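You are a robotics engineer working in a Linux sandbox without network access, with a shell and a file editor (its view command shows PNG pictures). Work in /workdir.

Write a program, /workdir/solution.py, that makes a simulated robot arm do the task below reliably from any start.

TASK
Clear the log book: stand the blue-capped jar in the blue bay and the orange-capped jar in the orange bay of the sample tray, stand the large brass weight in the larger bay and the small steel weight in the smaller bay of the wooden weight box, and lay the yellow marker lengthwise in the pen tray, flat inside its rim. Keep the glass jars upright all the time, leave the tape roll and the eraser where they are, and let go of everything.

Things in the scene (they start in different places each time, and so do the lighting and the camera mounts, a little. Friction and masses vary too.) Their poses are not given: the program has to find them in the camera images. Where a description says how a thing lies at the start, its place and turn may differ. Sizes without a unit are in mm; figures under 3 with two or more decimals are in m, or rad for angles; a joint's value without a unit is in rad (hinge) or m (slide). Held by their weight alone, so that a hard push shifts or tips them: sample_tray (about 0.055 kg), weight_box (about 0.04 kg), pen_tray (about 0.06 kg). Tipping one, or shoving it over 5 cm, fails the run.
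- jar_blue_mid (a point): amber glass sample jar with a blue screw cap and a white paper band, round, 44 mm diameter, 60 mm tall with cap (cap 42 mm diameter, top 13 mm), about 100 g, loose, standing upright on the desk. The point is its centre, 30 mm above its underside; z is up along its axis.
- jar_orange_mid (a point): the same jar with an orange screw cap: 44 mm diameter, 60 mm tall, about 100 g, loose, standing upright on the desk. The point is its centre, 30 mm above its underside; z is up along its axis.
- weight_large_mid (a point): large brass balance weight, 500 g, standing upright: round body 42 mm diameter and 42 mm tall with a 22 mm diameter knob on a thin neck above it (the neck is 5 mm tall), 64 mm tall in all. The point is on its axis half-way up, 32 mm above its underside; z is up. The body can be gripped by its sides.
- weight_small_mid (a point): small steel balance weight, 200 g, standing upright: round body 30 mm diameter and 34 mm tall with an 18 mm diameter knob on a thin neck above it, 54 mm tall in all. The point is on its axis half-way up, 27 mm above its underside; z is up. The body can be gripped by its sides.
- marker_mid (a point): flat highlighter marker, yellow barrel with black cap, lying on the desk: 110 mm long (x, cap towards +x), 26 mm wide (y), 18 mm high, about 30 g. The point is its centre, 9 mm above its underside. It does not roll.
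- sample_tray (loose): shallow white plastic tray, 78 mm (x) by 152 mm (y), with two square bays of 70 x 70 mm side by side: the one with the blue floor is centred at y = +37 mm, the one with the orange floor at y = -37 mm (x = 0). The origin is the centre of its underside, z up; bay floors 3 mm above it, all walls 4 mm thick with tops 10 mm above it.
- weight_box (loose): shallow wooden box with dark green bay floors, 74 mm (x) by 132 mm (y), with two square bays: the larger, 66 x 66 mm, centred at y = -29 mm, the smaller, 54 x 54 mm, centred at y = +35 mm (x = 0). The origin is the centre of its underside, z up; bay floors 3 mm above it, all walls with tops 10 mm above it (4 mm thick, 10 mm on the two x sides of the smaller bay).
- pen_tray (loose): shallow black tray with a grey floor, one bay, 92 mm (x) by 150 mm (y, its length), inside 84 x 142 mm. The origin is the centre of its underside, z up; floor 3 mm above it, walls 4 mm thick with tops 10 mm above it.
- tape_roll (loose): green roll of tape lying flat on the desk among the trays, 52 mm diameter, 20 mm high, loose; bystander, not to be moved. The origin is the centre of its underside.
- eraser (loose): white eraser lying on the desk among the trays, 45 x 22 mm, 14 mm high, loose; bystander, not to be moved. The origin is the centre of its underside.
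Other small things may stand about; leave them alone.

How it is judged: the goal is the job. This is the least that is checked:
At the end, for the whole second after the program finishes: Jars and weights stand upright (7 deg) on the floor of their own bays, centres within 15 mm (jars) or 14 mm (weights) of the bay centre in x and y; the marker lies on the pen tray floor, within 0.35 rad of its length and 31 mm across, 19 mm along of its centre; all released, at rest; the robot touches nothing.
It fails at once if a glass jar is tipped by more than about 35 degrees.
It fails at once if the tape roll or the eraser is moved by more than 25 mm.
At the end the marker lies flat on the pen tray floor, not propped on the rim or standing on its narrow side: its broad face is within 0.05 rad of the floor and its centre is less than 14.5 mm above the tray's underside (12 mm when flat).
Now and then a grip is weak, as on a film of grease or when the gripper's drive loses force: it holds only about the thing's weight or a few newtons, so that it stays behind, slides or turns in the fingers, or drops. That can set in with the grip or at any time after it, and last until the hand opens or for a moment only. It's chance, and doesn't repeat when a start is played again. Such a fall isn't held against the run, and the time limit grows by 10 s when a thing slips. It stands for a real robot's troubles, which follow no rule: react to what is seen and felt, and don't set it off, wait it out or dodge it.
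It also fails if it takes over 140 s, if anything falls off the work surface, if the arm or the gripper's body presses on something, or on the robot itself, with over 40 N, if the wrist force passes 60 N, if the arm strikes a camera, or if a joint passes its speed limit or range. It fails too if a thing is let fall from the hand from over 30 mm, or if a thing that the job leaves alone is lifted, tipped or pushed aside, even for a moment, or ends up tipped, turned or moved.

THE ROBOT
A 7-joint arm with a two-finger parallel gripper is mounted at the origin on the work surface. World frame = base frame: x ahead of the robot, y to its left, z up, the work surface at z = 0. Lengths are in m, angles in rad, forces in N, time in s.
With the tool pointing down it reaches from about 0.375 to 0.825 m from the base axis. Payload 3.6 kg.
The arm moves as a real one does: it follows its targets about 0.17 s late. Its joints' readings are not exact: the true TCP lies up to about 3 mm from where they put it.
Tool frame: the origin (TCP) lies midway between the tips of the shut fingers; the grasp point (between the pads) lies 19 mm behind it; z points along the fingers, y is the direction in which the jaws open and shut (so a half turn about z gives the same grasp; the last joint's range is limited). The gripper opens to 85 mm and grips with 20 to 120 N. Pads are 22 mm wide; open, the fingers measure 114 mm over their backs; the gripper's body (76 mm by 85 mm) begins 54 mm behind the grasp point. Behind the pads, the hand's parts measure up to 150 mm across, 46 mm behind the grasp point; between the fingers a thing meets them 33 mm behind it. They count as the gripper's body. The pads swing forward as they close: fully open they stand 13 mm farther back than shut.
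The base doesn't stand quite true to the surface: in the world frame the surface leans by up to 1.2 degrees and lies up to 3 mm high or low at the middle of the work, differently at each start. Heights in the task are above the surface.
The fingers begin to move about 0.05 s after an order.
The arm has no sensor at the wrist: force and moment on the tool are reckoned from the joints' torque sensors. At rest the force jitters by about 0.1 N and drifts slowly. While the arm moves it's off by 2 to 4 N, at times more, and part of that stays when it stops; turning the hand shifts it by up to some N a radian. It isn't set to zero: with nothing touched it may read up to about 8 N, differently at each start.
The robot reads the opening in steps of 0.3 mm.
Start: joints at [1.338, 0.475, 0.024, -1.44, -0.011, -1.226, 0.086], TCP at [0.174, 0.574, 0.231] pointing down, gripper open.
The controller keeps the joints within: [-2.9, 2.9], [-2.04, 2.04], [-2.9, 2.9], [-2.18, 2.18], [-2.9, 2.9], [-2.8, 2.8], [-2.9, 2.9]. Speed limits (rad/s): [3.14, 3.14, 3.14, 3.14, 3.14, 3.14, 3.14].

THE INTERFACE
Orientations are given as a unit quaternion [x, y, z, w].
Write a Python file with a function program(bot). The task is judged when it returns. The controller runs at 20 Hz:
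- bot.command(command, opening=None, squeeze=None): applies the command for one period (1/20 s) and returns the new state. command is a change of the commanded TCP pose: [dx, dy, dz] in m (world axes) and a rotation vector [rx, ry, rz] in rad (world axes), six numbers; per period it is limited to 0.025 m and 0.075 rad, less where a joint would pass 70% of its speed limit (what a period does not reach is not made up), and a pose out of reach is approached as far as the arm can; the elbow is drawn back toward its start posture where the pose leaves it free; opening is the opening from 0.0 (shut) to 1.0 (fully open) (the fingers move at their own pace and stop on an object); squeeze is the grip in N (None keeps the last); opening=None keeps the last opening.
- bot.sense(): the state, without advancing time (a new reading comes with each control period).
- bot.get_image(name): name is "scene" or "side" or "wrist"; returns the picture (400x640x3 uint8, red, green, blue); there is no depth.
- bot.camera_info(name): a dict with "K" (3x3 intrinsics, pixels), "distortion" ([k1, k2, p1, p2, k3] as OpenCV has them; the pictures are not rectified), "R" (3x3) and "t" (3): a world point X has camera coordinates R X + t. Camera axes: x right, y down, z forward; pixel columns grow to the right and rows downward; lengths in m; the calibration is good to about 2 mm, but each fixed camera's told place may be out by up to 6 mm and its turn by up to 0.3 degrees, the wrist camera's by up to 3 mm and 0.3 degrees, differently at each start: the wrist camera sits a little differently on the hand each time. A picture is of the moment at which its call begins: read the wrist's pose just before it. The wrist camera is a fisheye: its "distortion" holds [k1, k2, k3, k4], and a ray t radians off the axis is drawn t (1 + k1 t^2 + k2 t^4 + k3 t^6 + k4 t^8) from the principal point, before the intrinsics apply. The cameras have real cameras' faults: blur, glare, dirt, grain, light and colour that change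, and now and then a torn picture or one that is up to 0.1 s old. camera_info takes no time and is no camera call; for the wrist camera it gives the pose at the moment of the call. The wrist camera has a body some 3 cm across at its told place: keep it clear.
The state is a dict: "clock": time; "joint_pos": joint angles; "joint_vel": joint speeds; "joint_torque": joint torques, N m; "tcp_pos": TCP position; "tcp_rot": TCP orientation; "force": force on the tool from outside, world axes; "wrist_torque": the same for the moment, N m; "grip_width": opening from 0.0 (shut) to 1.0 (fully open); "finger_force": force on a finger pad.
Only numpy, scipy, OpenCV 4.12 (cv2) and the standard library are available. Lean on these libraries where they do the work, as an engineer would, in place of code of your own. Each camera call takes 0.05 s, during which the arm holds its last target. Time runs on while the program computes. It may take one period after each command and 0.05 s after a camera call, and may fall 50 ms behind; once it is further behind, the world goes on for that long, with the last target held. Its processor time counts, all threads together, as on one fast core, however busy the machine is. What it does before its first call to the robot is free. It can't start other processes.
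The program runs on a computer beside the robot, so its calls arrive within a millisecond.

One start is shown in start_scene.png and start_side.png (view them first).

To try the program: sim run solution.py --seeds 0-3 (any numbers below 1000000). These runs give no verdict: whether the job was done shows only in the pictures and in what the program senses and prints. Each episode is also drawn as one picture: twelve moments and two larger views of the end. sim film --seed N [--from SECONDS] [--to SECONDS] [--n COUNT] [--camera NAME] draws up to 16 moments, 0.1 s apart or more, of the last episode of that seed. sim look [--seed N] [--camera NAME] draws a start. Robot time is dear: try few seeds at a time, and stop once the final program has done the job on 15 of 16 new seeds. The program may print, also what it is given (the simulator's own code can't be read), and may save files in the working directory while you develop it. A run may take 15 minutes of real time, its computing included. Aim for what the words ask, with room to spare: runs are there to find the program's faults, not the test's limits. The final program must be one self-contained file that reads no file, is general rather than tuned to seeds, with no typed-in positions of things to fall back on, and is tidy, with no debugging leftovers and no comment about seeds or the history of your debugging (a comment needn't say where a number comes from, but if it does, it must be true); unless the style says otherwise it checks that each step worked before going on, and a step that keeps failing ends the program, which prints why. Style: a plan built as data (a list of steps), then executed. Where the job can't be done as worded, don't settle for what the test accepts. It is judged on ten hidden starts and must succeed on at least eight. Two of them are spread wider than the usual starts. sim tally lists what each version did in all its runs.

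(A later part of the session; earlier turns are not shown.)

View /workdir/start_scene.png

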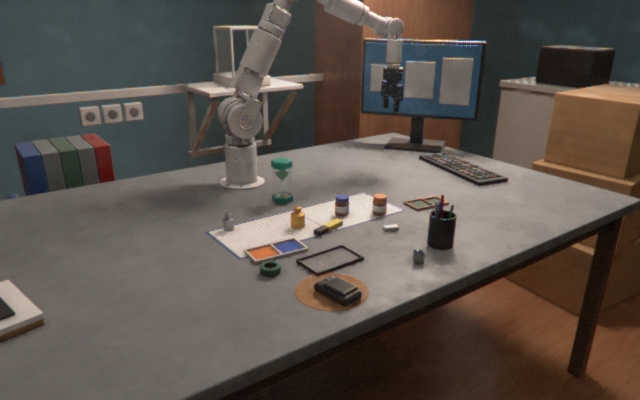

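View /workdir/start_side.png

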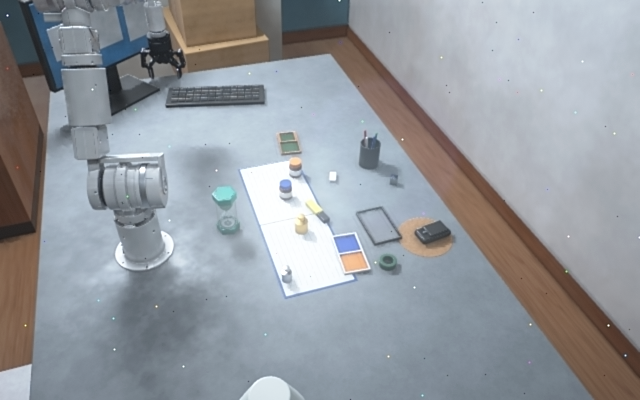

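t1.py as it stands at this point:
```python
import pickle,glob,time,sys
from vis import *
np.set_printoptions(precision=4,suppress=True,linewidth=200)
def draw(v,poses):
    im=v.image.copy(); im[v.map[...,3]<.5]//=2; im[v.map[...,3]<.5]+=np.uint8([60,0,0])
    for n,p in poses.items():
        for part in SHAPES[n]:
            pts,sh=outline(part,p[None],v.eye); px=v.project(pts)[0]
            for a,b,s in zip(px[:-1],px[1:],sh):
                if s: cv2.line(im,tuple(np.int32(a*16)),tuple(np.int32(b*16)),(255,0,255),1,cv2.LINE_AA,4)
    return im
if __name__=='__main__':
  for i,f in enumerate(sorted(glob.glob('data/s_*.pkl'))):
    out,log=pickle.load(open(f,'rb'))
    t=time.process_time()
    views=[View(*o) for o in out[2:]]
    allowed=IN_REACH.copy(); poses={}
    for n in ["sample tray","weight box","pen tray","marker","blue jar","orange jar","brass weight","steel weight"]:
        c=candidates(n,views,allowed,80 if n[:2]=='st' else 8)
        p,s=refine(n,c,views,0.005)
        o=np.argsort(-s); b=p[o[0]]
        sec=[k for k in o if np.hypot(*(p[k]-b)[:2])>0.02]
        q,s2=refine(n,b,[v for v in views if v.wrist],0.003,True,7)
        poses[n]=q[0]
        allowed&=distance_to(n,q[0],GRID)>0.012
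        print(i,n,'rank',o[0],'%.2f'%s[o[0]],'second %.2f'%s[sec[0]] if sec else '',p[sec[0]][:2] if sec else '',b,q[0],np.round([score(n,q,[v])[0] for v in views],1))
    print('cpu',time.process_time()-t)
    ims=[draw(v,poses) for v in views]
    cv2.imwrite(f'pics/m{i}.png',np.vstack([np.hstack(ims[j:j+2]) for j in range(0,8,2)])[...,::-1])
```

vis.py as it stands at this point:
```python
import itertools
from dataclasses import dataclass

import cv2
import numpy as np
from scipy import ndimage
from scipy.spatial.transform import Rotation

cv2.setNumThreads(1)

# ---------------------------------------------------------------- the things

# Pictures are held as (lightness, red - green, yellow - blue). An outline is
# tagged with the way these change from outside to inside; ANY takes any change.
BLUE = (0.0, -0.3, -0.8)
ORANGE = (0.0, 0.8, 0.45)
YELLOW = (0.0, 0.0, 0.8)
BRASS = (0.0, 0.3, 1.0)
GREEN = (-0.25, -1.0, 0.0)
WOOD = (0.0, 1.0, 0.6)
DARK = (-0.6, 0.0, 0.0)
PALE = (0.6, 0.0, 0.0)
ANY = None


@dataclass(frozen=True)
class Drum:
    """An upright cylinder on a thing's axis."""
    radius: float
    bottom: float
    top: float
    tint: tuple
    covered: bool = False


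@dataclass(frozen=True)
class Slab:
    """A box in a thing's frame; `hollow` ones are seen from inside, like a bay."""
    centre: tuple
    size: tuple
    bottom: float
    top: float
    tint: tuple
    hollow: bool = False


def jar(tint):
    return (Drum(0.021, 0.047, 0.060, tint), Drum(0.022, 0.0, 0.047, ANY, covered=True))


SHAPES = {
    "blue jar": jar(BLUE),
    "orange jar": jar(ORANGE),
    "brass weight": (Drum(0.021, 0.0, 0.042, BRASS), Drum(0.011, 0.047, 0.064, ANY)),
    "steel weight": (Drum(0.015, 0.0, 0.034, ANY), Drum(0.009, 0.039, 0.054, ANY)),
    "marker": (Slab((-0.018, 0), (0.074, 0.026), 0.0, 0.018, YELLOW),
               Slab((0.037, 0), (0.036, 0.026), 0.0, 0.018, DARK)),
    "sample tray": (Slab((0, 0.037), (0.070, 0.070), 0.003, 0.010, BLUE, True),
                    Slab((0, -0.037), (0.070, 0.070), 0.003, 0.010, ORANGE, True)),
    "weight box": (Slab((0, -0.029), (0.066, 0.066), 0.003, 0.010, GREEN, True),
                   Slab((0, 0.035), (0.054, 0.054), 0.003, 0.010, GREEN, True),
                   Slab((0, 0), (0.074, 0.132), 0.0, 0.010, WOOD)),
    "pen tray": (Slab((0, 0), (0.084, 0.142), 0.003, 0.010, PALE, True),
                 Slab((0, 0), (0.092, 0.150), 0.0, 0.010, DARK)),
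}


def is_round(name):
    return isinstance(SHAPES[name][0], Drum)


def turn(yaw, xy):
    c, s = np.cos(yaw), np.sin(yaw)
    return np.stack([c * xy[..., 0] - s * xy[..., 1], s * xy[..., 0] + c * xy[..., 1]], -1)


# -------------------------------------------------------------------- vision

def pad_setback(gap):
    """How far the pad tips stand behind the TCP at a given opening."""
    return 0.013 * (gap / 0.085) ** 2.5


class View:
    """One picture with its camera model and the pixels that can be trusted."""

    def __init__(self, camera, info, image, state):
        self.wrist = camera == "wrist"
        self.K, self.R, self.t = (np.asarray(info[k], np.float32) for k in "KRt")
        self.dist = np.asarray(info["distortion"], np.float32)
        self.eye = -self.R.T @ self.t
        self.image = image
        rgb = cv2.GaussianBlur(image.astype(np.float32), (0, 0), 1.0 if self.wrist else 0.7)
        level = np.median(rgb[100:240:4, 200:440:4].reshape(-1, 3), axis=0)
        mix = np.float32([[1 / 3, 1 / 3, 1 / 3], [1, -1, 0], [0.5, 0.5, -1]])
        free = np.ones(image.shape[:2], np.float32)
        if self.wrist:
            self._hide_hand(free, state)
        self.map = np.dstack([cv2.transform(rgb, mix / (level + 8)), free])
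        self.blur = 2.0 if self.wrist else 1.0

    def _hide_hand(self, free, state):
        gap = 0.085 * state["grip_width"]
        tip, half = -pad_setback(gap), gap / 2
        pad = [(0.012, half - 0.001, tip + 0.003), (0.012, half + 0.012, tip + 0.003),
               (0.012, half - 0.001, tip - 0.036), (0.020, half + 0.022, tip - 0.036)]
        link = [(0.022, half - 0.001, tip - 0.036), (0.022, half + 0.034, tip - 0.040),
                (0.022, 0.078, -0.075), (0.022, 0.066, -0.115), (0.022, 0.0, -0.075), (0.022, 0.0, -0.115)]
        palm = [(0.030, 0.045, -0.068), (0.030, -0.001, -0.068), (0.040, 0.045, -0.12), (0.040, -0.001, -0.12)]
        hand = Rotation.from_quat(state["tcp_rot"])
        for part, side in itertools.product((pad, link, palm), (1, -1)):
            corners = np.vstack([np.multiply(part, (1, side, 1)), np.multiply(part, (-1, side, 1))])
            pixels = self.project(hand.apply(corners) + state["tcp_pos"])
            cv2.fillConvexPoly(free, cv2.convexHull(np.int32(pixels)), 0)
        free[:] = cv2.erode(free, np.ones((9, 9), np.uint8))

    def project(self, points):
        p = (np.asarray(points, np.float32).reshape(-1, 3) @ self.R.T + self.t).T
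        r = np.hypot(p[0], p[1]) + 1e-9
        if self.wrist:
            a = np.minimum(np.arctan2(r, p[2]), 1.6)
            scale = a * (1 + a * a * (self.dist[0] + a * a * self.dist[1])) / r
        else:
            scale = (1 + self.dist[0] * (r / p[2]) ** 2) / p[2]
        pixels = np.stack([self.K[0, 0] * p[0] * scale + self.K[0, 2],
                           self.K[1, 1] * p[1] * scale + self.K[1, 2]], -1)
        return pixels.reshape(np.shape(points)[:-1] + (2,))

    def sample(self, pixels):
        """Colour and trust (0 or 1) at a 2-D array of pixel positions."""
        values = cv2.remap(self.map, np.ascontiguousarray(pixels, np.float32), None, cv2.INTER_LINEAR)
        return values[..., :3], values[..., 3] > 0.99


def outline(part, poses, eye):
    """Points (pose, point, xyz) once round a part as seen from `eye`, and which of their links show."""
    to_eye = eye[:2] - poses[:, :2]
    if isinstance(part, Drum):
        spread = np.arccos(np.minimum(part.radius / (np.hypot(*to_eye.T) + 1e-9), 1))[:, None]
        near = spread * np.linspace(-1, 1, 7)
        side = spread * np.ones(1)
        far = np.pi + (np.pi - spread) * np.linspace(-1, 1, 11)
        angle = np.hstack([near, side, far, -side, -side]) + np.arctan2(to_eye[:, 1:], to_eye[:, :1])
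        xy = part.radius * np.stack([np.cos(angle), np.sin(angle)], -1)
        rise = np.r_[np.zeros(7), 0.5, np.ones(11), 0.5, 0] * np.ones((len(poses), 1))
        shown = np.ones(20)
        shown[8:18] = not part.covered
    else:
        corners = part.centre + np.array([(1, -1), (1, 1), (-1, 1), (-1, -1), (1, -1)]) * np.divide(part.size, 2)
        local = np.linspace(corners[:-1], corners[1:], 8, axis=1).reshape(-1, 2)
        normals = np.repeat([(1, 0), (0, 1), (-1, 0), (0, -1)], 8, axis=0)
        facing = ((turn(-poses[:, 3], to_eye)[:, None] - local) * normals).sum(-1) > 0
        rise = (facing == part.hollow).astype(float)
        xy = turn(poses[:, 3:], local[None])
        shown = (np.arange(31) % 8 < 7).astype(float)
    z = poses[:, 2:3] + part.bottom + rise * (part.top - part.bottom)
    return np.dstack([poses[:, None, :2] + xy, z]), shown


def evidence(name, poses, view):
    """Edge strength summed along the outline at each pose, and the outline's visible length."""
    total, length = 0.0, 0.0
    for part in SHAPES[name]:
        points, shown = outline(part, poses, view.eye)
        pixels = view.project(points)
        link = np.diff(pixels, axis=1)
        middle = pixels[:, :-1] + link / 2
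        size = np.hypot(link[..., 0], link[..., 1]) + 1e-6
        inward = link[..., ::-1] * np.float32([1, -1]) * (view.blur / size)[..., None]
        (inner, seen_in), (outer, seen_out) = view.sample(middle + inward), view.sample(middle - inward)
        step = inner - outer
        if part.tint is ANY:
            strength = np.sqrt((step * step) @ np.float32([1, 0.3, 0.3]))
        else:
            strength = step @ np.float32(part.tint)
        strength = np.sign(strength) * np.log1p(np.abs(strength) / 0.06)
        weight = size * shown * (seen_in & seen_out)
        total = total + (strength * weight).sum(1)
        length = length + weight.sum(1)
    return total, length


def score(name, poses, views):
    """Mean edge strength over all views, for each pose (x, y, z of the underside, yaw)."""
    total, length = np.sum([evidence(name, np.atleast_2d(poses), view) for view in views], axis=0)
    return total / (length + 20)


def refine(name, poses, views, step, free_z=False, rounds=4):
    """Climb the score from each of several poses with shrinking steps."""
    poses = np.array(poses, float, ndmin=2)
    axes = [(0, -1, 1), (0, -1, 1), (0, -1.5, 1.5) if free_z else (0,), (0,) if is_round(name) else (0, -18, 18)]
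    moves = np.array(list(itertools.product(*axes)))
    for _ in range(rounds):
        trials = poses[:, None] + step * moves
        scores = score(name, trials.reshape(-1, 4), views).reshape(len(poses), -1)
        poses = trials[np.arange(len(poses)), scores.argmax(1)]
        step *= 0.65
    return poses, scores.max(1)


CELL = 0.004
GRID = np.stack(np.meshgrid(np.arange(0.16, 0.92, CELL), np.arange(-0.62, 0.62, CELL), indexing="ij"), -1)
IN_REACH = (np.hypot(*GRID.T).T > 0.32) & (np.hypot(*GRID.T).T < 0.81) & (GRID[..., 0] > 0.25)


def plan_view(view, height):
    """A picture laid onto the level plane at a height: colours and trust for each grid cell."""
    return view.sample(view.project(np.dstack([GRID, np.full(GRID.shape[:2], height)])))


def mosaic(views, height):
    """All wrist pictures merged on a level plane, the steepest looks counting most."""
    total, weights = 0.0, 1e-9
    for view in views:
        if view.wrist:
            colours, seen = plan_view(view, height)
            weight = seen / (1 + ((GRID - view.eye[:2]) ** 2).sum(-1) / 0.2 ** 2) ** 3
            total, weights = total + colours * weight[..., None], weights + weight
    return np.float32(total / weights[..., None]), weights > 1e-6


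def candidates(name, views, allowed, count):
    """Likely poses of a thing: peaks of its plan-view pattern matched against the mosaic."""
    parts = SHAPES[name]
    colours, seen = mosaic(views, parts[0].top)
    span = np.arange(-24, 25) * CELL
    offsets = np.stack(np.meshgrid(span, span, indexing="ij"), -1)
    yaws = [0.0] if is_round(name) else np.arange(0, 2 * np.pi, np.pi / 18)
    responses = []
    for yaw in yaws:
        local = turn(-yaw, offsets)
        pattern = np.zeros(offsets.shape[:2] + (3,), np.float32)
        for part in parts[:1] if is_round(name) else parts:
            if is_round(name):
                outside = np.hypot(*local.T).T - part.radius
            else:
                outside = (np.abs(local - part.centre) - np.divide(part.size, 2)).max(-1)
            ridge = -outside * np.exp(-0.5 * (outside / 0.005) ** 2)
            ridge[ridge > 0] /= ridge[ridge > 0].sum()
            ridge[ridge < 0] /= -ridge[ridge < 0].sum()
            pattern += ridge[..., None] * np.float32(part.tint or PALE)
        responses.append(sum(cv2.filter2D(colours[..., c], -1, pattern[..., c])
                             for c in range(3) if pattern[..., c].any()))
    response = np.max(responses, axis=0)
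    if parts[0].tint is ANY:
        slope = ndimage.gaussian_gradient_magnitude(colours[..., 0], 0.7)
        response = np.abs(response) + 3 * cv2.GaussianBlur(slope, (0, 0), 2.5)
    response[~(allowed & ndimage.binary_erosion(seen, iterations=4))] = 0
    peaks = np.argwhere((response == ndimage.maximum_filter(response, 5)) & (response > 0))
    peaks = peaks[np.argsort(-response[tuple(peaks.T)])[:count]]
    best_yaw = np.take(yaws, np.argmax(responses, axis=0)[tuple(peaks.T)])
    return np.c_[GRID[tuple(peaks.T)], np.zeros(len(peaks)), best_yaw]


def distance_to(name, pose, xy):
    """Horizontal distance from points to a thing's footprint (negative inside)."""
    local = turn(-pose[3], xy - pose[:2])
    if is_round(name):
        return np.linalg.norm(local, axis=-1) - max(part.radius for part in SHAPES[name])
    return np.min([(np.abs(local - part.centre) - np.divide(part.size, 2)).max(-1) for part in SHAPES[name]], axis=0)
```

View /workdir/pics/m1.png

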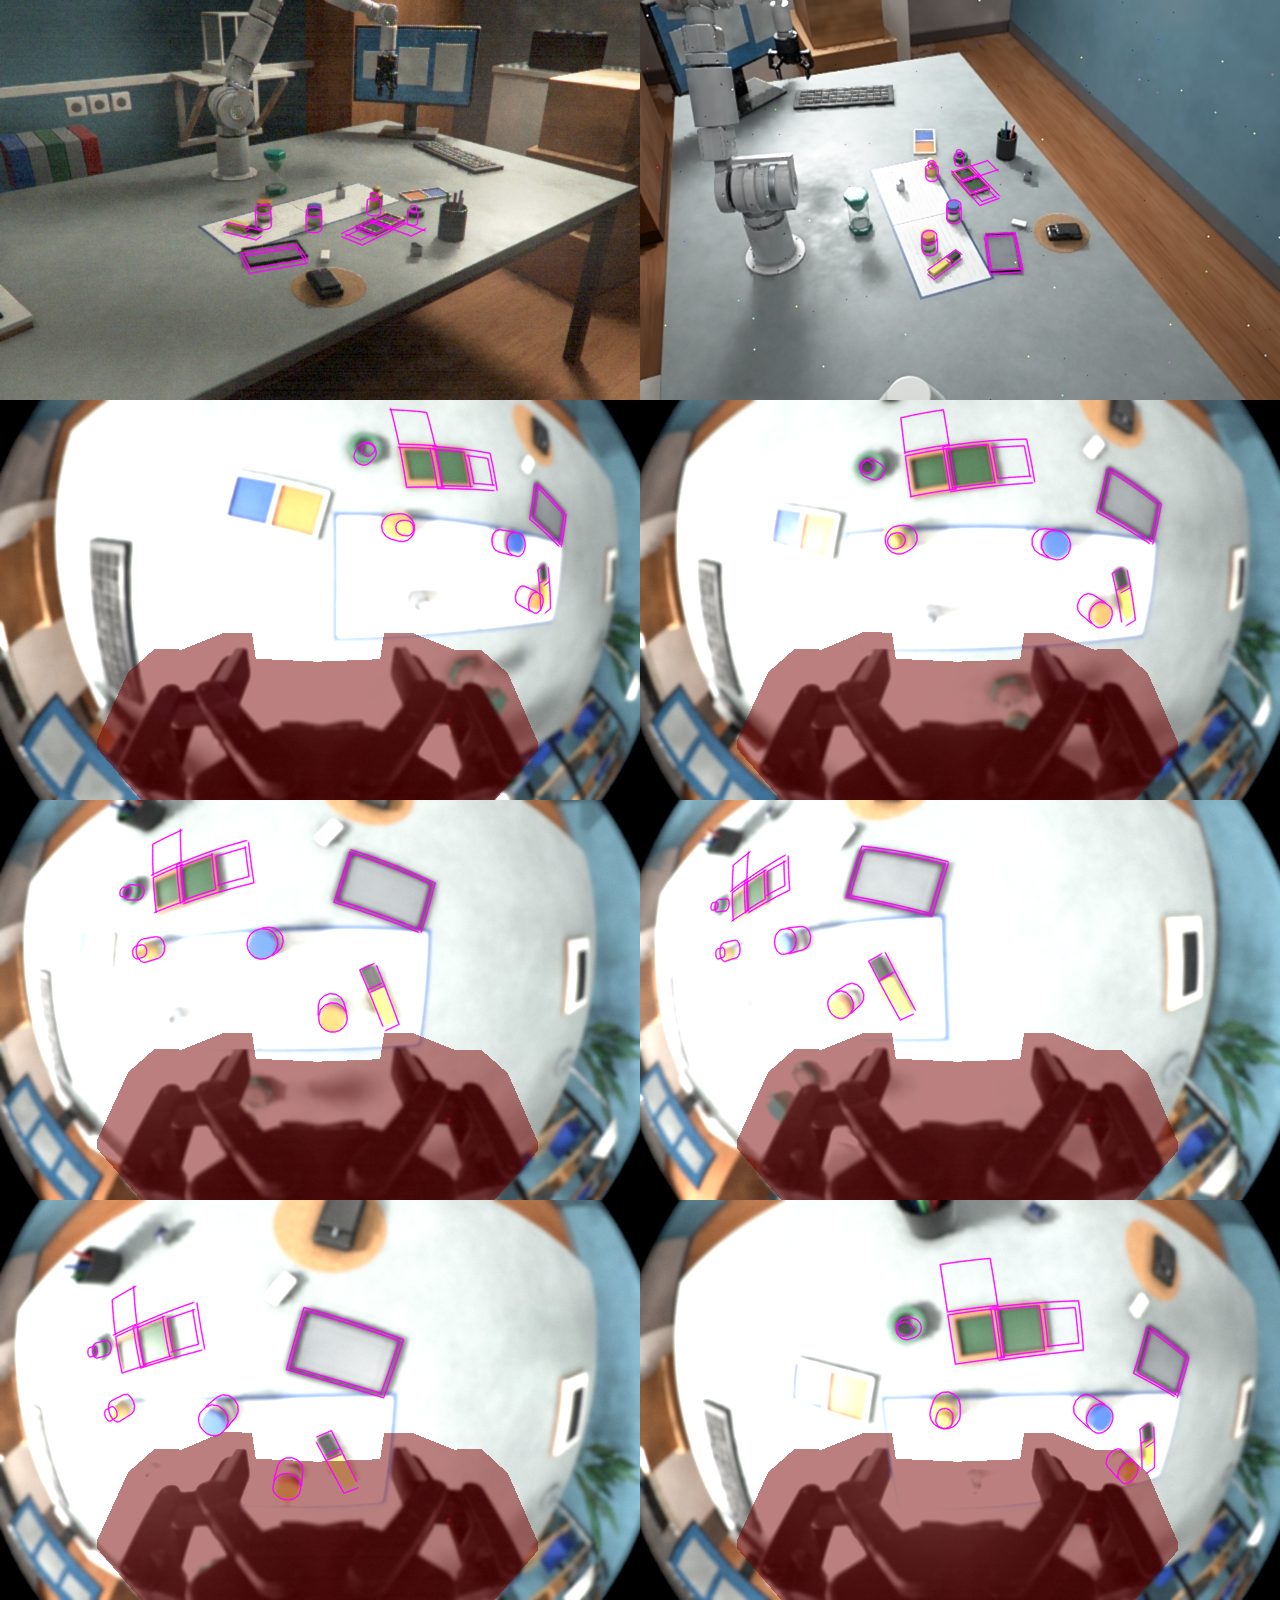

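```bash
cd /workdir; cat > vis.py <<'E'
import itertools
from dataclasses import dataclass

import cv2
import numpy as np
from scipy import fft, ndimage
from scipy.spatial.transform import Rotation

cv2.setNumThreads(1)

# ---------------------------------------------------------------- the things

# Pictures are held as (lightness, red - green, yellow - blue). An outline is
# tagged with the way these change from outside to inside; ANY takes any change.
BLUE = (0.0, -0.3, -0.8)
ORANGE = (0.0, 0.8, 0.45)
YELLOW = (0.0, 0.0, 0.8)
BRASS = (0.0, 0.3, 1.0)
GREEN = (-0.25, -1.0, 0.0)
WOOD = (0.0, 1.0, 0.6)
DARK = (-0.6, 0.0, 0.0)
PALE = (0.6, 0.0, 0.0)
ANY = None


@dataclass(frozen=True)
class Drum:
    """An upright cylinder on a thing's axis; a `covered` one has its top hidden."""
    radius: float
    bottom: float
    top: float
    tint: tuple
    covered: bool = False


@dataclass(frozen=True)
class Slab:
    """A box in a thing's frame; a `hollow` one is seen from inside, like a bay."""
    centre: tuple
    size: tuple
    bottom: float
    top: float
    tint: tuple
    hollow: bool = False


def jar(tint):
    return (Drum(0.021, 0.047, 0.060, tint), Drum(0.022, 0.0, 0.047, ANY, covered=True))


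# Listed in the order of the search: the plainest to see come first.
SHAPES = {
    "weight box": (Slab((0, -0.029), (0.066, 0.066), 0.003, 0.010, GREEN, True),
                   Slab((0, 0.035), (0.054, 0.054), 0.003, 0.010, GREEN, True),
                   Slab((0, 0), (0.074, 0.132), 0.0, 0.010, WOOD)),
    "sample tray": (Slab((0, 0.037), (0.070, 0.070), 0.003, 0.010, BLUE, True),
                    Slab((0, -0.037), (0.070, 0.070), 0.003, 0.010, ORANGE, True)),
    "pen tray": (Slab((0, 0), (0.084, 0.142), 0.003, 0.010, PALE, True),
                 Slab((0, 0), (0.092, 0.150), 0.0, 0.010, DARK)),
    "marker": (Slab((-0.018, 0), (0.074, 0.026), 0.0, 0.018, YELLOW),
               Slab((0.037, 0), (0.036, 0.026), 0.0, 0.018, DARK)),
    "blue jar": jar(BLUE),
    "orange jar": jar(ORANGE),
    "brass weight": (Drum(0.021, 0.0, 0.042, BRASS), Drum(0.011, 0.047, 0.064, ANY)),
    "tape roll": (Drum(0.026, 0.0, 0.020, GREEN),),
    "steel weight": (Drum(0.015, 0.0, 0.034, ANY), Drum(0.009, 0.039, 0.054, ANY)),
}


def is_round(name):
    return isinstance(SHAPES[name][0], Drum)


def height_of(name):
    return max(part.top for part in SHAPES[name])


def turn(yaw, xy):
    c, s = np.cos(yaw), np.sin(yaw)
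    return np.stack([c * xy[..., 0] - s * xy[..., 1], s * xy[..., 0] + c * xy[..., 1]], -1)


def distance_to(name, pose, xy):
    """Horizontal distance from points to a thing's footprint (negative inside)."""
    local = turn(-pose[3], xy - pose[:2])
    if is_round(name):
        return np.linalg.norm(local, axis=-1) - max(part.radius for part in SHAPES[name])
    return np.min([(np.abs(local - part.centre) - np.divide(part.size, 2)).max(-1)
                   for part in SHAPES[name]], axis=0)


def pad_setback(gap):
    """How far the pad tips stand behind the TCP at a given opening."""
    return 0.013 * (max(gap, 0.0) / 0.085) ** 2.5


# -------------------------------------------------------------------- vision

class View:
    """One picture with its camera model and the pixels that can be trusted."""

    def __init__(self, camera, info, image, state):
        self.wrist = camera == "wrist"
        self.K, self.R, self.t = (np.array(info[k], np.float32) for k in "KRt")
        self.dist = np.asarray(info["distortion"], np.float32)
        self.eye = -self.R.T @ self.t
        self.image = image
        rgb = cv2.GaussianBlur(image, (0, 0), 1.2 if self.wrist else 0.7).astype(np.float32)
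        level = np.median(rgb[100:240:4, 200:440:4].reshape(-1, 3), axis=0)
        mix = np.float32([[1 / 3, 1 / 3, 1 / 3], [1, -1, 0], [0.5, 0.5, -1]])
        self.colours = cv2.transform(rgb, mix / (level + 8))
        gain = 0.5 if self.wrist else 0.25
        self.slopes = [cv2.Sobel(self.colours, -1, *order, scale=gain) for order in ((1, 0), (0, 1))]
        self.free = np.ones(image.shape[:2], np.uint8)
        self.tinted = {}
        if self.wrist:
            self._hide_hand(state)

    def _hide_hand(self, state):
        gap = 0.085 * state["grip_width"]
        tip, half = -pad_setback(gap), gap / 2
        pad = [(0.011, half, tip), (0.011, half + 0.008, tip),
               (0.011, half, tip - 0.036), (0.011, half + 0.014, tip - 0.036)]
        knuckle = [(0.014, half, tip - 0.042), (0.014, half + 0.030, tip - 0.045),
                   (0.014, half + 0.024, -0.105), (0.014, 0.030, -0.105)]
        link = [(0.018, half, tip - 0.042), (0.018, half + 0.008, tip - 0.045),
                (0.018, 0.008, -0.095), (0.018, 0.020, -0.105)]
        palm = [(0.014, 0.035, -0.070), (0.014, 0.0, -0.070), (0.036, 0.040, -0.13), (0.036, 0.0, -0.13)]
        hand = Rotation.from_quat(state["tcp_rot"])
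        for part, side in itertools.product((pad, knuckle, link, palm), (1, -1)):
            corners = np.vstack([np.multiply(part, (1, side, 1)), np.multiply(part, (-1, side, 1))])
            self.hide(hand.apply(corners) + state["tcp_pos"], 9)

    def hide(self, points, margin):
        """Distrust the pixels behind a convex body, and `margin` pixels round it."""
        hull = cv2.convexHull(np.int32(self.project(points)).reshape(-1, 2))
        cv2.fillConvexPoly(self.free, hull, 0)
        cv2.polylines(self.free, [hull], True, 0, 2 * margin)

    def project(self, points):
        p = self.R @ np.asarray(points, np.float32).reshape(-1, 3).T + self.t[:, None]
        r = np.sqrt(p[0] ** 2 + p[1] ** 2) + 1e-9
        if self.wrist:
            a = np.minimum(np.arctan2(r, p[2]), 1.6)
            scale = a * (1 + a * a * (self.dist[0] + a * a * self.dist[1])) / r
        else:
            scale = (1 + self.dist[0] * (r / p[2]) ** 2) / p[2]
        pixels = np.stack([self.K[0, 0] * p[0] * scale + self.K[0, 2],
                           self.K[1, 1] * p[1] * scale + self.K[1, 2]], -1)
        return pixels.reshape(np.shape(points)[:-1] + (2,))

    def seen(self, pixels):
        return cv2.remap(self.free, pixels, None, cv2.INTER_NEAREST) > 0

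    def slope(self, pixels, tint):
        """Gradient (along columns, along rows) of a tint, or of lightness for ANY."""
        if tint not in self.tinted:
            self.tinted[tint] = cv2.merge([cv2.transform(s, np.float32([tint or (1, 0, 0)])) for s in self.slopes])
        values = cv2.remap(self.tinted[tint], pixels, None, cv2.INTER_LINEAR)
        return values[..., 0], values[..., 1]

    def merit(self, xy):
        """How much a look at a place counts: shallow wrist looks catch the glare."""
        if not self.wrist:
            return np.full(xy.shape[:-1], 0.5)
        return 1 / (1 + ((xy - self.eye[:2]) ** 2).sum(-1) / self.eye[2] ** 2) ** 2


def outline(part, poses, eye):
    """Points (pose, point, xyz) once round a part as seen from `eye`, and which of their links show."""
    to_eye = eye[:2] - poses[:, :2]
    if isinstance(part, Drum):
        spread = np.arccos(np.minimum(part.radius / (np.hypot(*to_eye.T) + 1e-9), 1))[:, None]
        near = spread * np.linspace(-1, 1, 7)
        far = np.pi + (np.pi - spread) * np.linspace(-1, 1, 11)
        angle = np.hstack([near, spread, far, -spread, -spread]) + np.arctan2(to_eye[:, 1:], to_eye[:, :1])
        xy = part.radius * np.stack([np.cos(angle), np.sin(angle)], -1)
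        rise = np.r_[np.zeros(7), 0.5, np.ones(11), 0.5, 0]
        shown = np.ones(20)
        shown[8:18] = not part.covered
    else:
        corners = part.centre + np.array([(1, -1), (1, 1), (-1, 1), (-1, -1), (1, -1)]) * np.divide(part.size, 2)
        local = np.linspace(corners[:-1], corners[1:], 6, axis=1).reshape(-1, 2)
        normals = np.repeat([(1, 0), (0, 1), (-1, 0), (0, -1)], 6, axis=0)
        facing = ((turn(-poses[:, 3], to_eye)[:, None] - local) * normals).sum(-1) > 0
        rise = facing == part.hollow
        xy = turn(poses[:, 3:], local[None])
        shown = np.arange(23) % 6 < 5
    z = poses[:, 2:3] + part.bottom + rise * (part.top - part.bottom)
    return np.dstack([poses[:, None, :2] + xy, z]), shown


def evidence(name, poses, view):
    """Edge strength summed along the outline at each pose, and the outline's visible length."""
    total, length = 0.0, 0.0
    for part in SHAPES[name]:
        points, shown = outline(part, poses, view.eye)
        pixels = view.project(points)
        link = np.diff(pixels, axis=1)
        middle = pixels[:, :-1] + link / 2
        size = np.sqrt(link[..., 0] ** 2 + link[..., 1] ** 2) + 1e-6
        du, dv = view.slope(middle, part.tint)
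        steepness = np.sqrt(du * du + dv * dv) + 1e-6
        inward = (du * link[..., 1] - dv * link[..., 0]) / (size * steepness)
        fit = 2 * inward ** 2 - 1 if part.tint is ANY else inward * inward * inward
        weight = size * shown * view.seen(middle)
        total = total + (np.log1p(steepness / 0.04) * fit * weight).sum(1)
        length = length + weight.sum(1)
    merit = view.merit(poses[:, :2])
    return total * merit, length * merit


def score(name, poses, views):
    """Mean edge strength over all views, for each pose (x, y, z of the underside, yaw)."""
    total, length = np.sum([evidence(name, np.atleast_2d(poses), view) for view in views], axis=0)
    return total / (length + 30)


def refine(name, poses, views, step, rounds, free_z=False):
    """Climb the score from each of several poses with shrinking steps."""
    poses = np.array(poses, float, ndmin=2)
    moves = np.array(list(itertools.product((0, -1, 1), (0, -1, 1), (0, -1.5, 1.5) if free_z else (0,),
                                            (0,) if is_round(name) else (0, -20, 20))))
    for _ in range(rounds):
        trials = poses[:, None] + step * moves
        scores = score(name, trials.reshape(-1, 4), views).reshape(len(poses), -1)
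        poses = trials[np.arange(len(poses)), scores.argmax(1)]
        step *= 0.65
    return poses, scores.max(1)


def register(view, poses):
    """Shift a fixed camera's picture so that the things already found fall on their outlines."""
    centre = view.K[:2, 2].copy()
    for step in (3.0, 2.0, 1.0, 0.5):
        trials, totals = centre + step * np.array(list(itertools.product((-1, 0, 1), repeat=2))), []
        for trial in trials:
            view.K[:2, 2] = trial
            totals.append(sum(score(name, pose, [view])[0] for name, pose in poses.items()))
        centre = trials[np.argmax(totals)]
    view.K[:2, 2] = centre


CELL = 0.004
GRID = np.stack(np.meshgrid(np.arange(0.16, 0.928, CELL), np.arange(-0.64, 0.64, CELL), indexing="ij"), -1)
IN_REACH = (np.abs(np.linalg.norm(GRID, axis=-1) - 0.57) < 0.245) & (GRID[..., 0] > 0.25)


def grid_pixels(view, height):
    return view.project(np.dstack([GRID, np.full(GRID.shape[:2], height)]))


def mosaic(views, height):
    """The wrist pictures merged on a level plane, and the cells that they cover."""
    total, weights = 0.0, 1e-9
    for view in views:
        if view.wrist:
            pixels = grid_pixels(view, height)
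            weight = view.seen(pixels) * view.merit(GRID) ** 3
            total = total + cv2.remap(view.colours, pixels, None, cv2.INTER_LINEAR) * weight[..., None]
            weights = weights + weight
    return np.float32(total / weights[..., None]), weights > 1e-6


def plan_pattern(parts, yaw):
    """What the rims of some parts look like from above, as a filter for the mosaic."""
    span = np.arange(-24, 25) * CELL
    local = turn(-yaw, np.stack(np.meshgrid(span, span, indexing="ij"), -1))
    pattern = 0.0
    for part in parts:
        if isinstance(part, Drum):
            outside = np.linalg.norm(local, axis=-1) - part.radius
        else:
            outside = (np.abs(local - part.centre) - np.divide(part.size, 2)).max(-1)
        ridge = np.exp(-0.5 * (outside / 0.005) ** 2) * outside
        inner, outer = np.maximum(-ridge, 0), np.maximum(ridge, 0)
        pattern = pattern + (inner / inner.sum() - outer / outer.sum())[..., None] * (part.tint or PALE)
    return np.float32(pattern)


def candidates(name, views, allowed, count):
    """Likely poses of a thing: the peaks of its plan pattern matched against the mosaic."""
    parts = SHAPES[name][:1] if is_round(name) else SHAPES[name]
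    colours, seen = mosaic(views, parts[0].top)
    yaws = [0.0] if is_round(name) else np.arange(0, 2 * np.pi, np.pi / 14)
    spectrum = fft.rfft2(colours, axes=(0, 1))
    responses = [fft.irfft2((spectrum * fft.rfft2(plan_pattern(parts, yaw), seen.shape, (0, 1)).conj()).sum(-1))
                 for yaw in yaws]
    responses = np.roll(responses, (24, 24), (1, 2))
    response = responses.max(0)
    if parts[0].tint is ANY:
        slope = ndimage.gaussian_gradient_magnitude(colours[..., 0], 0.7)
        response = np.abs(response) + 3 * cv2.GaussianBlur(slope, (0, 0), 2.5)
    response[~(allowed & ndimage.binary_erosion(seen, iterations=4))] = 0
    peaks = np.argwhere((response == ndimage.maximum_filter(response, 5)) & (response > 0))
    peaks = tuple(peaks[np.argsort(-response[tuple(peaks.T)])[:count]].T)
    return np.c_[GRID[peaks], np.zeros(len(peaks[0])), np.take(yaws, responses.argmax(0)[peaks])]
E
cat > t1.py <<'E'
import pickle,glob,time,sys
from vis import *
np.set_printoptions(precision=4,suppress=True,linewidth=200)
def draw(v,poses):
    im=v.image.copy(); im[v.free<.5]//=2; im[v.free<.5]+=np.uint8([60,0,0])
    for n,p in poses.items():
        for part in SHAPES[n]:
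            pts,sh=outline(part,p[None],v.eye); px=v.project(pts)[0]
            for a,b,s in zip(px[:-1],px[1:],sh):
                if s: cv2.line(im,tuple(np.int32(a*16)),tuple(np.int32(b*16)),(255,0,255),1,cv2.LINE_AA,4)
    return im
if __name__=='__main__':
  for i,f in enumerate(sorted(glob.glob('data/s_*.pkl'))):
    out,log=pickle.load(open(f,'rb'))
    t=time.process_time()
    views=[View(*o) for o in out[2:]]; wv=[v for v in views if v.wrist]
    allowed=IN_REACH.copy(); poses={}
    for n in SHAPES:
        if n[:2]=='st':
            for v in views[:2]:
                k=v.K[:2,2].copy(); register(v,poses); print('shift',v.K[:2,2]-k)
            for v in views:
                for m,p in poses.items():
                    v.hide(np.vstack([outline(part,p[None],v.eye)[0][0] for part in SHAPES[m]]),2 if v.wrist else 1)
            A=np.array([[1,p[0]-.55,p[1]] for p in poses.values()]); z=np.array([p[2] for p in poses.values()])
            pl=np.linalg.solve(A.T@A/.002**2+np.diag([1/.004**2,1/.012**2,1/.012**2]),A.T@z/.002**2); print('plane',pl,z-A@pl)
        c=candidates(n,wv,allowed,80 if n[:2]=='st' else 8)
        if n[:2]=='st': c[:,2]=pl[0]+(c[:,0]-.55)*pl[1]+c[:,1]*pl[2]
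        p,s=refine(n,c,views if n[:2]=='st' else wv,0.005,4)
        o=np.argsort(-s); b=p[o[0]]
        sec=[k for k in o if np.hypot(*(p[k]-b)[:2])>0.02]
        q,s2=refine(n,b,wv,0.003,7,True)
        poses[n]=q[0]
        allowed&=distance_to(n,q[0],GRID)>0.012
        print(i,n,'rank',o[0],'%.2f'%s[o[0]],'second %.2f'%s[sec[0]] if sec else '',p[sec[0]][:2] if sec else '',b,q[0],np.round([score(n,q,[v])[0] for v in views],1))
    print('cpu',time.process_time()-t)
    ims=[draw(v,poses) for v in views]
    cv2.imwrite(f'pics/m{i}.png',np.vstack([np.hstack(ims[j:j+2]) for j in range(0,8,2)])[...,::-1])
E
OPENBLAS_NUM_THREADS=1 python3 t1.py
```

View /workdir/pics/m1.png

```text
0 weight box rank 0 1.42 second 0.77 [ 0.5433 -0.1539] [ 0.5581 -0.0975  0.      6.0165] [ 0.5575 -0.0982 -0.0007  6.019 ] [0.9 0.1 0.7 1.2 1.4 1.1 1.7 1.1]
0 sample tray rank 0 1.78 second 1.23 [ 0.6974 -0.2906] [ 0.6705 -0.2487  0.      6.0313] [ 0.6714 -0.2509 -0.0087  6.0485] [0.8 0.5 0.5 1.  1.5 1.8 1.9 0.9]
0 pen tray rank 0 1.00 second 0.48 [0.5625 0.3751] [0.5854 0.34   0.     2.932 ] [0.5847 0.3389 0.0021 2.9402] [ 0.6 -0.4  1.   0.8  0.3  0.1  0.4  1.2]
0 marker rank 0 1.60 second 1.19 [ 0.4419 -0.256 ] [ 0.4295 -0.2247  0.      1.9344] [ 0.4282 -0.2255 -0.0045  1.9457] [0.8 0.3 0.3 0.8 1.3 1.5 1.5 0.6]
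0 blue jar rank 0 1.26 second 0.48 [ 0.7957 -0.2073] [0.4343 0.1084 0.     0.    ] [0.4338 0.1079 0.0007 0.    ] [0.2 0.3 1.  1.  1.  0.5 0.7 0.9]
0 orange jar rank 0 1.41 second 0.82 [0.4038 0.2296] [0.5688 0.168  0.     0.    ] [ 0.569   0.1684 -0.001   0.    ] [0.6 0.2 1.3 1.4 0.5 0.2 0.7 1.4]
0 brass weight rank 0 0.99 second 0.46 [ 0.7589 -0.2349] [0.4009 0.2309 0.     0.    ] [0.4028 0.2302 0.0047 0.    ] [0.6 0.4 1.  0.8 0.5 0.2 0.4 0.7]
0 tape roll rank 0 1.18 second 0.58 [ 0.7997 -0.217 ] [ 0.68   -0.1193  0.      0.    ] [ 0.6808 -0.119  -0.0039  0.    ] [0.6 0.3 0.4 0.7 0.9 0.8 1.2 0.7]
shift [ 2. -1.]
shift [ 1.5 -3. ]
plane [-0.0017 -0.0104  0.0138] [ 0.0025 -0.0022 -0.0005 -0.001  -0.0003 -0.0014  0.0017  0.0008]
0 steel weight rank 41 0.53 second 0.52 [ 0.5671 -0.1683] [ 0.6735 -0.1523 -0.0053  0.    ] [ 0.6691 -0.1516  0.0001  0.    ] [ 0.1  0.1 -0.  -0.1  0.6  0.5  0.5 -0.1]
cpu 2.6845735399999997
1 weight box rank 0 1.39 second 0.75 [0.6367 0.1901] [0.6473 0.1214 0.     0.1392] [0.6463 0.121  0.0052 0.1454] [-0.2  0.9  1.3  1.7  1.1  0.4  0.5  1.7]
1 sample tray rank 0 1.01 second 0.60 [0.5891 0.4639] [0.5694 0.392  0.     6.009 ] [0.568  0.3911 0.0051 6.0032] [0.  1.  1.5 0.6 0.  0.  0.  0.6]
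1 pen tray rank 0 0.97 second 0.48 [ 0.624 -0.189] [ 0.6146 -0.2175  0.      2.8674] [ 0.6151 -0.2181 -0.0053  2.8592] [-0.4  0.8  0.3  0.7  1.2  0.9  1.1  0.5]
1 marker rank 0 1.20 second 0.68 [ 0.4106 -0.224 ] [ 0.439  -0.2111  0.      0.4488] [ 0.4393 -0.2104  0.      0.4418] [0.1 0.7 0.4 0.9 1.1 1.  1.  0.5]
1 blue jar rank 0 1.04 second 0.42 [ 0.7797 -0.1962] [ 0.5299 -0.0291  0.      0.    ] [ 0.53   -0.0295 -0.0026  0.    ] [0.2 0.9 0.5 0.8 1.2 0.6 0.8 0.8]
1 orange jar rank 0 0.90 second 0.56 [0.5379 0.1976] [ 0.4215 -0.1287  0.      0.    ] [ 0.4193 -0.1297 -0.006   0.    ] [0.1 0.9 0.2 0.6 1.  0.7 0.6 0.5]
1 brass weight rank 0 0.82 second 0.41 [ 0.785  -0.2487] [0.536  0.1986 0.     0.    ] [ 0.5359  0.1984 -0.0053  0.    ] [0.1 0.4 1.  0.6 0.4 0.1 0.2 0.7]
1 tape roll rank 0 1.21 second 0.69 [ 0.7904 -0.2036] [0.6586 0.2505 0.     0.    ] [0.659  0.2505 0.0027 0.    ] [0.2 0.6 1.  1.  0.5 0.2 0.2 1.1]
shift [ 1.  -4.5]
shift [-0.5 -0.5]
plane [-0.0012  0.0092  0.0099] [ 0.0043  0.0023 -0.0025  0.0043 -0.0009 -0.0022 -0.0059  0.0004]
1 steel weight rank 50 0.42 second 0.35 [0.8237 0.0728] [ 0.7826 -0.1869 -0.0009  0.    ] [ 0.7834 -0.1877 -0.0008  0.    ] [-0.1  0.1  0.1  0.2  0.2  0.2  0.7  0.1]
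cpu 2.260746933
2 weight box rank 0 1.38 second 0.74 [0.5322 0.4491] [0.5189 0.38   0.     6.0815] [0.5189 0.3796 0.0037 6.0942] [0.2 0.3 1.6 1.  0.2 0.1 0.3 1.4]
2 sample tray rank 0 1.78 second 1.18 [ 0.6483 -0.024 ] [0.644  0.0473 0.     0.0625] [ 0.644   0.0469 -0.0018  0.0542] [1.  0.9 1.4 1.7 1.5 1.2 1.5 1.8]
2 pen tray rank 0 0.77 second 0.48 [ 0.4825 -0.252 ] [ 0.5331 -0.4167  0.      0.0148] [ 0.5328 -0.4233 -0.0122  0.0251] [1.  1.  0.1 0.3 0.8 1.2 1.3 0.2]
2 marker rank 0 1.57 second 0.82 [ 0.4434 -0.2542] [ 0.468  -0.228   0.      0.6732] [ 0.4673 -0.2284 -0.0036  0.6561] [0.7 0.6 0.5 0.9 1.3 1.5 1.4 0.6]
2 blue jar rank 0 1.42 second 0.41 [ 0.7963 -0.204 ] [0.492  0.1986 0.     0.    ] [ 0.491   0.1991 -0.0016  0.    ] [0.8 0.6 1.3 1.3 0.9 0.4 0.7 1.2]
2 orange jar rank 0 1.50 second 0.80 [0.4769 0.0163] [0.5128 0.1146 0.     0.    ] [ 0.5126  0.1146 -0.0061  0.    ] [1.2 0.7 1.3 1.6 1.  0.2 0.9 1.3]
2 brass weight rank 0 1.08 second 0.46 [ 0.7723 -0.1496] [0.4753 0.0211 0.     0.    ] [ 0.4742  0.0226 -0.0025  0.    ] [0.4 0.5 0.7 1.  1.  0.5 0.8 0.7]
2 tape roll rank 0 1.30 second 0.43 [ 0.7997 -0.213 ] [0.7146 0.1927 0.     0.    ] [ 0.7152  0.1933 -0.0009  0.    ] [0.6 0.4 1.  0.9 0.5 0.3 0.5 1.2]
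shift [0. 0.]
shift [1.5 0. ]
plane [-0.0036 -0.0005  0.0145] [ 0.0018  0.0011 -0.0025  0.0033 -0.001  -0.0042  0.0007 -0.    ]
2 steel weight rank 69 0.79 second 0.65 [ 0.5043 -0.2123] [ 0.7136  0.1643 -0.0014  0.    ] [ 0.7133  0.1661 -0.0087  0.    ] [0.2 0.2 0.3 0.8 0.3 0.1 0.3 0.7]
cpu 1.8187853969999992
3 weight box rank 0 1.61 second 0.91 [0.6149 0.4367] [ 0.612   0.3673  0.     -0.0502] [ 0.6118  0.3667  0.0001 -0.0407] [0.7 0.4 1.7 1.1 0.5 0.1 0.3 1.7]
3 sample tray rank 0 2.06 second 1.34 [ 0.6699 -0.1407] [ 0.6505 -0.072   0.      0.2869] [ 0.6503 -0.0723 -0.0036  0.2787] [1.2 1.1 1.3 1.6 2.1 1.7 2.1 1.7]
3 pen tray rank 0 1.10 second 0.72 [ 0.3855 -0.2226] [ 0.472  -0.2149  0.      0.0502] [ 0.4716 -0.2147 -0.0022  0.0399] [1.3 0.9 0.3 0.8 1.2 0.8 1.4 0.6]
3 marker rank 0 1.63 second 1.14 [ 0.475  -0.0051] [ 0.5    -0.0291  0.      5.5083] [ 0.4994 -0.0294 -0.0001  5.5355] [0.7 0.7 0.9 1.4 1.6 1.1 1.2 1.3]
3 blue jar rank 0 1.68 second 0.85 [ 0.7746 -0.2102] [0.5135 0.1487 0.     0.    ] [0.5139 0.1493 0.0008 0.    ] [0.9 0.4 1.2 1.6 1.2 0.6 1.  1.5]
3 orange jar rank 0 1.49 second 1.11 [0.5198 0.039 ] [ 0.3723 -0.2633  0.      0.    ] [ 0.3728 -0.2635  0.0024  0.    ] [1.1 1.1 0.3 0.7 0.9 1.5 0.6 0.4]
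3 brass weight rank 0 1.20 second 0.81 [ 0.3504 -0.257 ] [0.5215 0.0379 0.     0.    ] [ 0.5219  0.0386 -0.0029  0.    ] [0.7 0.6 0.7 1.1 1.3 0.4 0.9 0.8]
3 tape roll rank 1 1.38 second 0.89 [ 0.7873 -0.2113] [0.6433 0.12   0.     0.    ] [ 0.643   0.1199 -0.002   0.    ] [0.7 0.4 1.  1.  0.9 0.4 0.8 1.3]
shift [0.5 0.5]
shift [1.5 1. ]
plane [-0.0011 -0.0124  0.0032] [ 0.0008 -0.001  -0.0013  0.0005  0.001   0.0022 -0.0023 -0.0002]
3 steel weight rank 58 0.80 second 0.61 [0.5336 0.0603] [0.4461 0.0576 0.0005 0.    ] [ 0.4458  0.0582 -0.0012  0.    ] [ 0.3  0.7 -0.   0.7  0.9  0.4  0.6  0. ]
cpu 1.7423142150000004
4 weight box rank 0 1.48 second 0.79 [ 0.557 -0.232] [ 0.5374 -0.2986  0.      6.0086] [ 0.5364 -0.3001 -0.0072  6.0168] [0.7 0.3 0.4 0.8 1.3 1.7 1.7 0.6]
4 sample tray rank 0 2.08 second 1.30 [0.5659 0.252 ] [0.5753 0.3226 0.     6.1588] [ 0.5744  0.3233 -0.0002  6.1625] [0.7 0.3 2.1 1.6 1.1 0.6 0.9 2.1]
4 pen tray rank 0 0.92 second 0.50 [0.456  0.3367] [ 0.608  -0.1113  0.      2.9749] [ 0.6083 -0.1098 -0.0086  2.9989] [0.4 0.4 0.4 0.6 1.1 1.  1.4 0.7]
4 marker rank 0 1.64 second 1.20 [0.48  0.313] [0.443  0.308  0.     3.3082] [0.4445 0.3073 0.0026 3.2969] [0.7 0.3 1.7 1.3 0.8 0.4 0.5 0.7]
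4 blue jar rank 0 1.58 second 0.31 [0.5157 0.2845] [0.5306 0.1226 0.     0.    ] [ 0.5307  0.1233 -0.0006  0.    ] [0.8 0.5 1.2 1.4 0.9 0.7 1.  1.7]
4 orange jar rank 0 1.58 second 0.93 [0.5263 0.0064] [ 0.4568 -0.0705  0.      0.    ] [ 0.4568 -0.0688 -0.0048  0.    ] [0.9 0.5 0.7 1.3 1.5 1.3 0.8 0.9]
4 brass weight rank 0 1.18 second 0.53 [ 0.7717 -0.2407] [0.5244 0.0026 0.     0.    ] [ 0.5237  0.0023 -0.003   0.    ] [0.8 0.2 0.7 1.  1.  0.7 1.  1. ]
4 tape roll rank 0 1.40 second 0.58 [0.5756 0.2263] [ 0.7047 -0.1659  0.      0.    ] [ 0.7068 -0.1665 -0.0069  0.    ] [0.6 0.3 0.4 0.7 1.  1.  1.4 0.7]
shift [-0.5 -1.5]
shift [-1. -2.]
plane [-0.0037 -0.0079  0.0139] [ 0.0006 -0.0008 -0.0029  0.0011  0.0012 -0.0009  0.0004  0.0003]
4 steel weight rank 14 0.96 second 0.67 [ 0.6861 -0.1896] [ 0.3946 -0.2163 -0.0057  0.    ] [ 0.3943 -0.2153 -0.0051  0.    ] [0.5 0.3 0.1 0.5 0.8 0.8 0.7 0.3]
cpu 1.719835968
5 weight box rank 0 1.40 second 0.78 [0.6197 0.1393] [0.608  0.0695 0.     6.1238] [0.6082 0.0699 0.001  6.1073] [-0.2  0.5  1.2  1.5  0.9  0.4  0.9  1.8]
5 sample tray rank 0 1.84 second 1.21 [ 0.5186 -0.4803] [ 0.536  -0.4111  0.      6.0588] [ 0.535  -0.412  -0.0038  6.0485] [0.2 1.  0.3 0.7 1.3 1.9 1.6 0.4]
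5 pen tray rank 0 1.03 second 0.50 [0.5934 0.3334] [0.624 0.304 0.    0.   ] [ 0.6236  0.3049 -0.0051  0.    ] [-0.5  0.7  1.   1.   0.4  0.2  0.4  1.4]
5 marker rank 0 1.53 second 1.11 [0.4903 0.0815] [0.5049 0.112  0.     1.0797] [0.5057 0.112  0.0023 1.0835] [0.2 0.5 1.3 1.5 1.  0.3 0.9 1.5]
5 blue jar rank 0 1.37 second 0.48 [ 0.785  -0.1661] [0.5269 0.296  0.     0.    ] [ 0.526   0.2959 -0.0027  0.    ] [0.3 0.7 1.4 1.  0.3 0.1 0.4 1.3]
5 orange jar rank 0 1.41 second 0.92 [0.4216 0.0889] [ 0.4745 -0.1927  0.      0.    ] [ 0.4729 -0.1919 -0.0032  0.    ] [0.2 0.7 0.3 0.7 1.3 1.4 1.2 0.6]
5 brass weight rank 0 1.08 second 0.47 [ 0.7696 -0.239 ] [0.4204 0.0931 0.     0.    ] [ 0.418   0.0936 -0.0037  0.    ] [0.3 0.3 0.8 1.1 0.7 0.2 0.4 0.7]
5 tape roll rank 0 1.19 second 0.69 [ 0.797  -0.1716] [ 0.632 -0.148  0.     0.   ] [ 0.6327 -0.1475 -0.0025  0.    ] [0.2 0.4 0.3 0.7 0.9 0.9 1.2 0.6]
shift [-0.5 -4. ]
shift [-1.5 -1.5]
plane [-0.0021  0.0007  0.001 ] [ 0.003  -0.0013 -0.0033  0.0044 -0.0008 -0.0008 -0.0015 -0.0002]
5 steel weight rank 18 0.86 second 0.48 [0.5247 0.232 ] [ 0.4571 -0.115  -0.0023  0.    ] [ 0.4527 -0.1152 -0.01    0.    ] [0.5 0.1 0.  0.4 0.7 0.9 0.9 0.2]
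cpu 1.686200144999999
```

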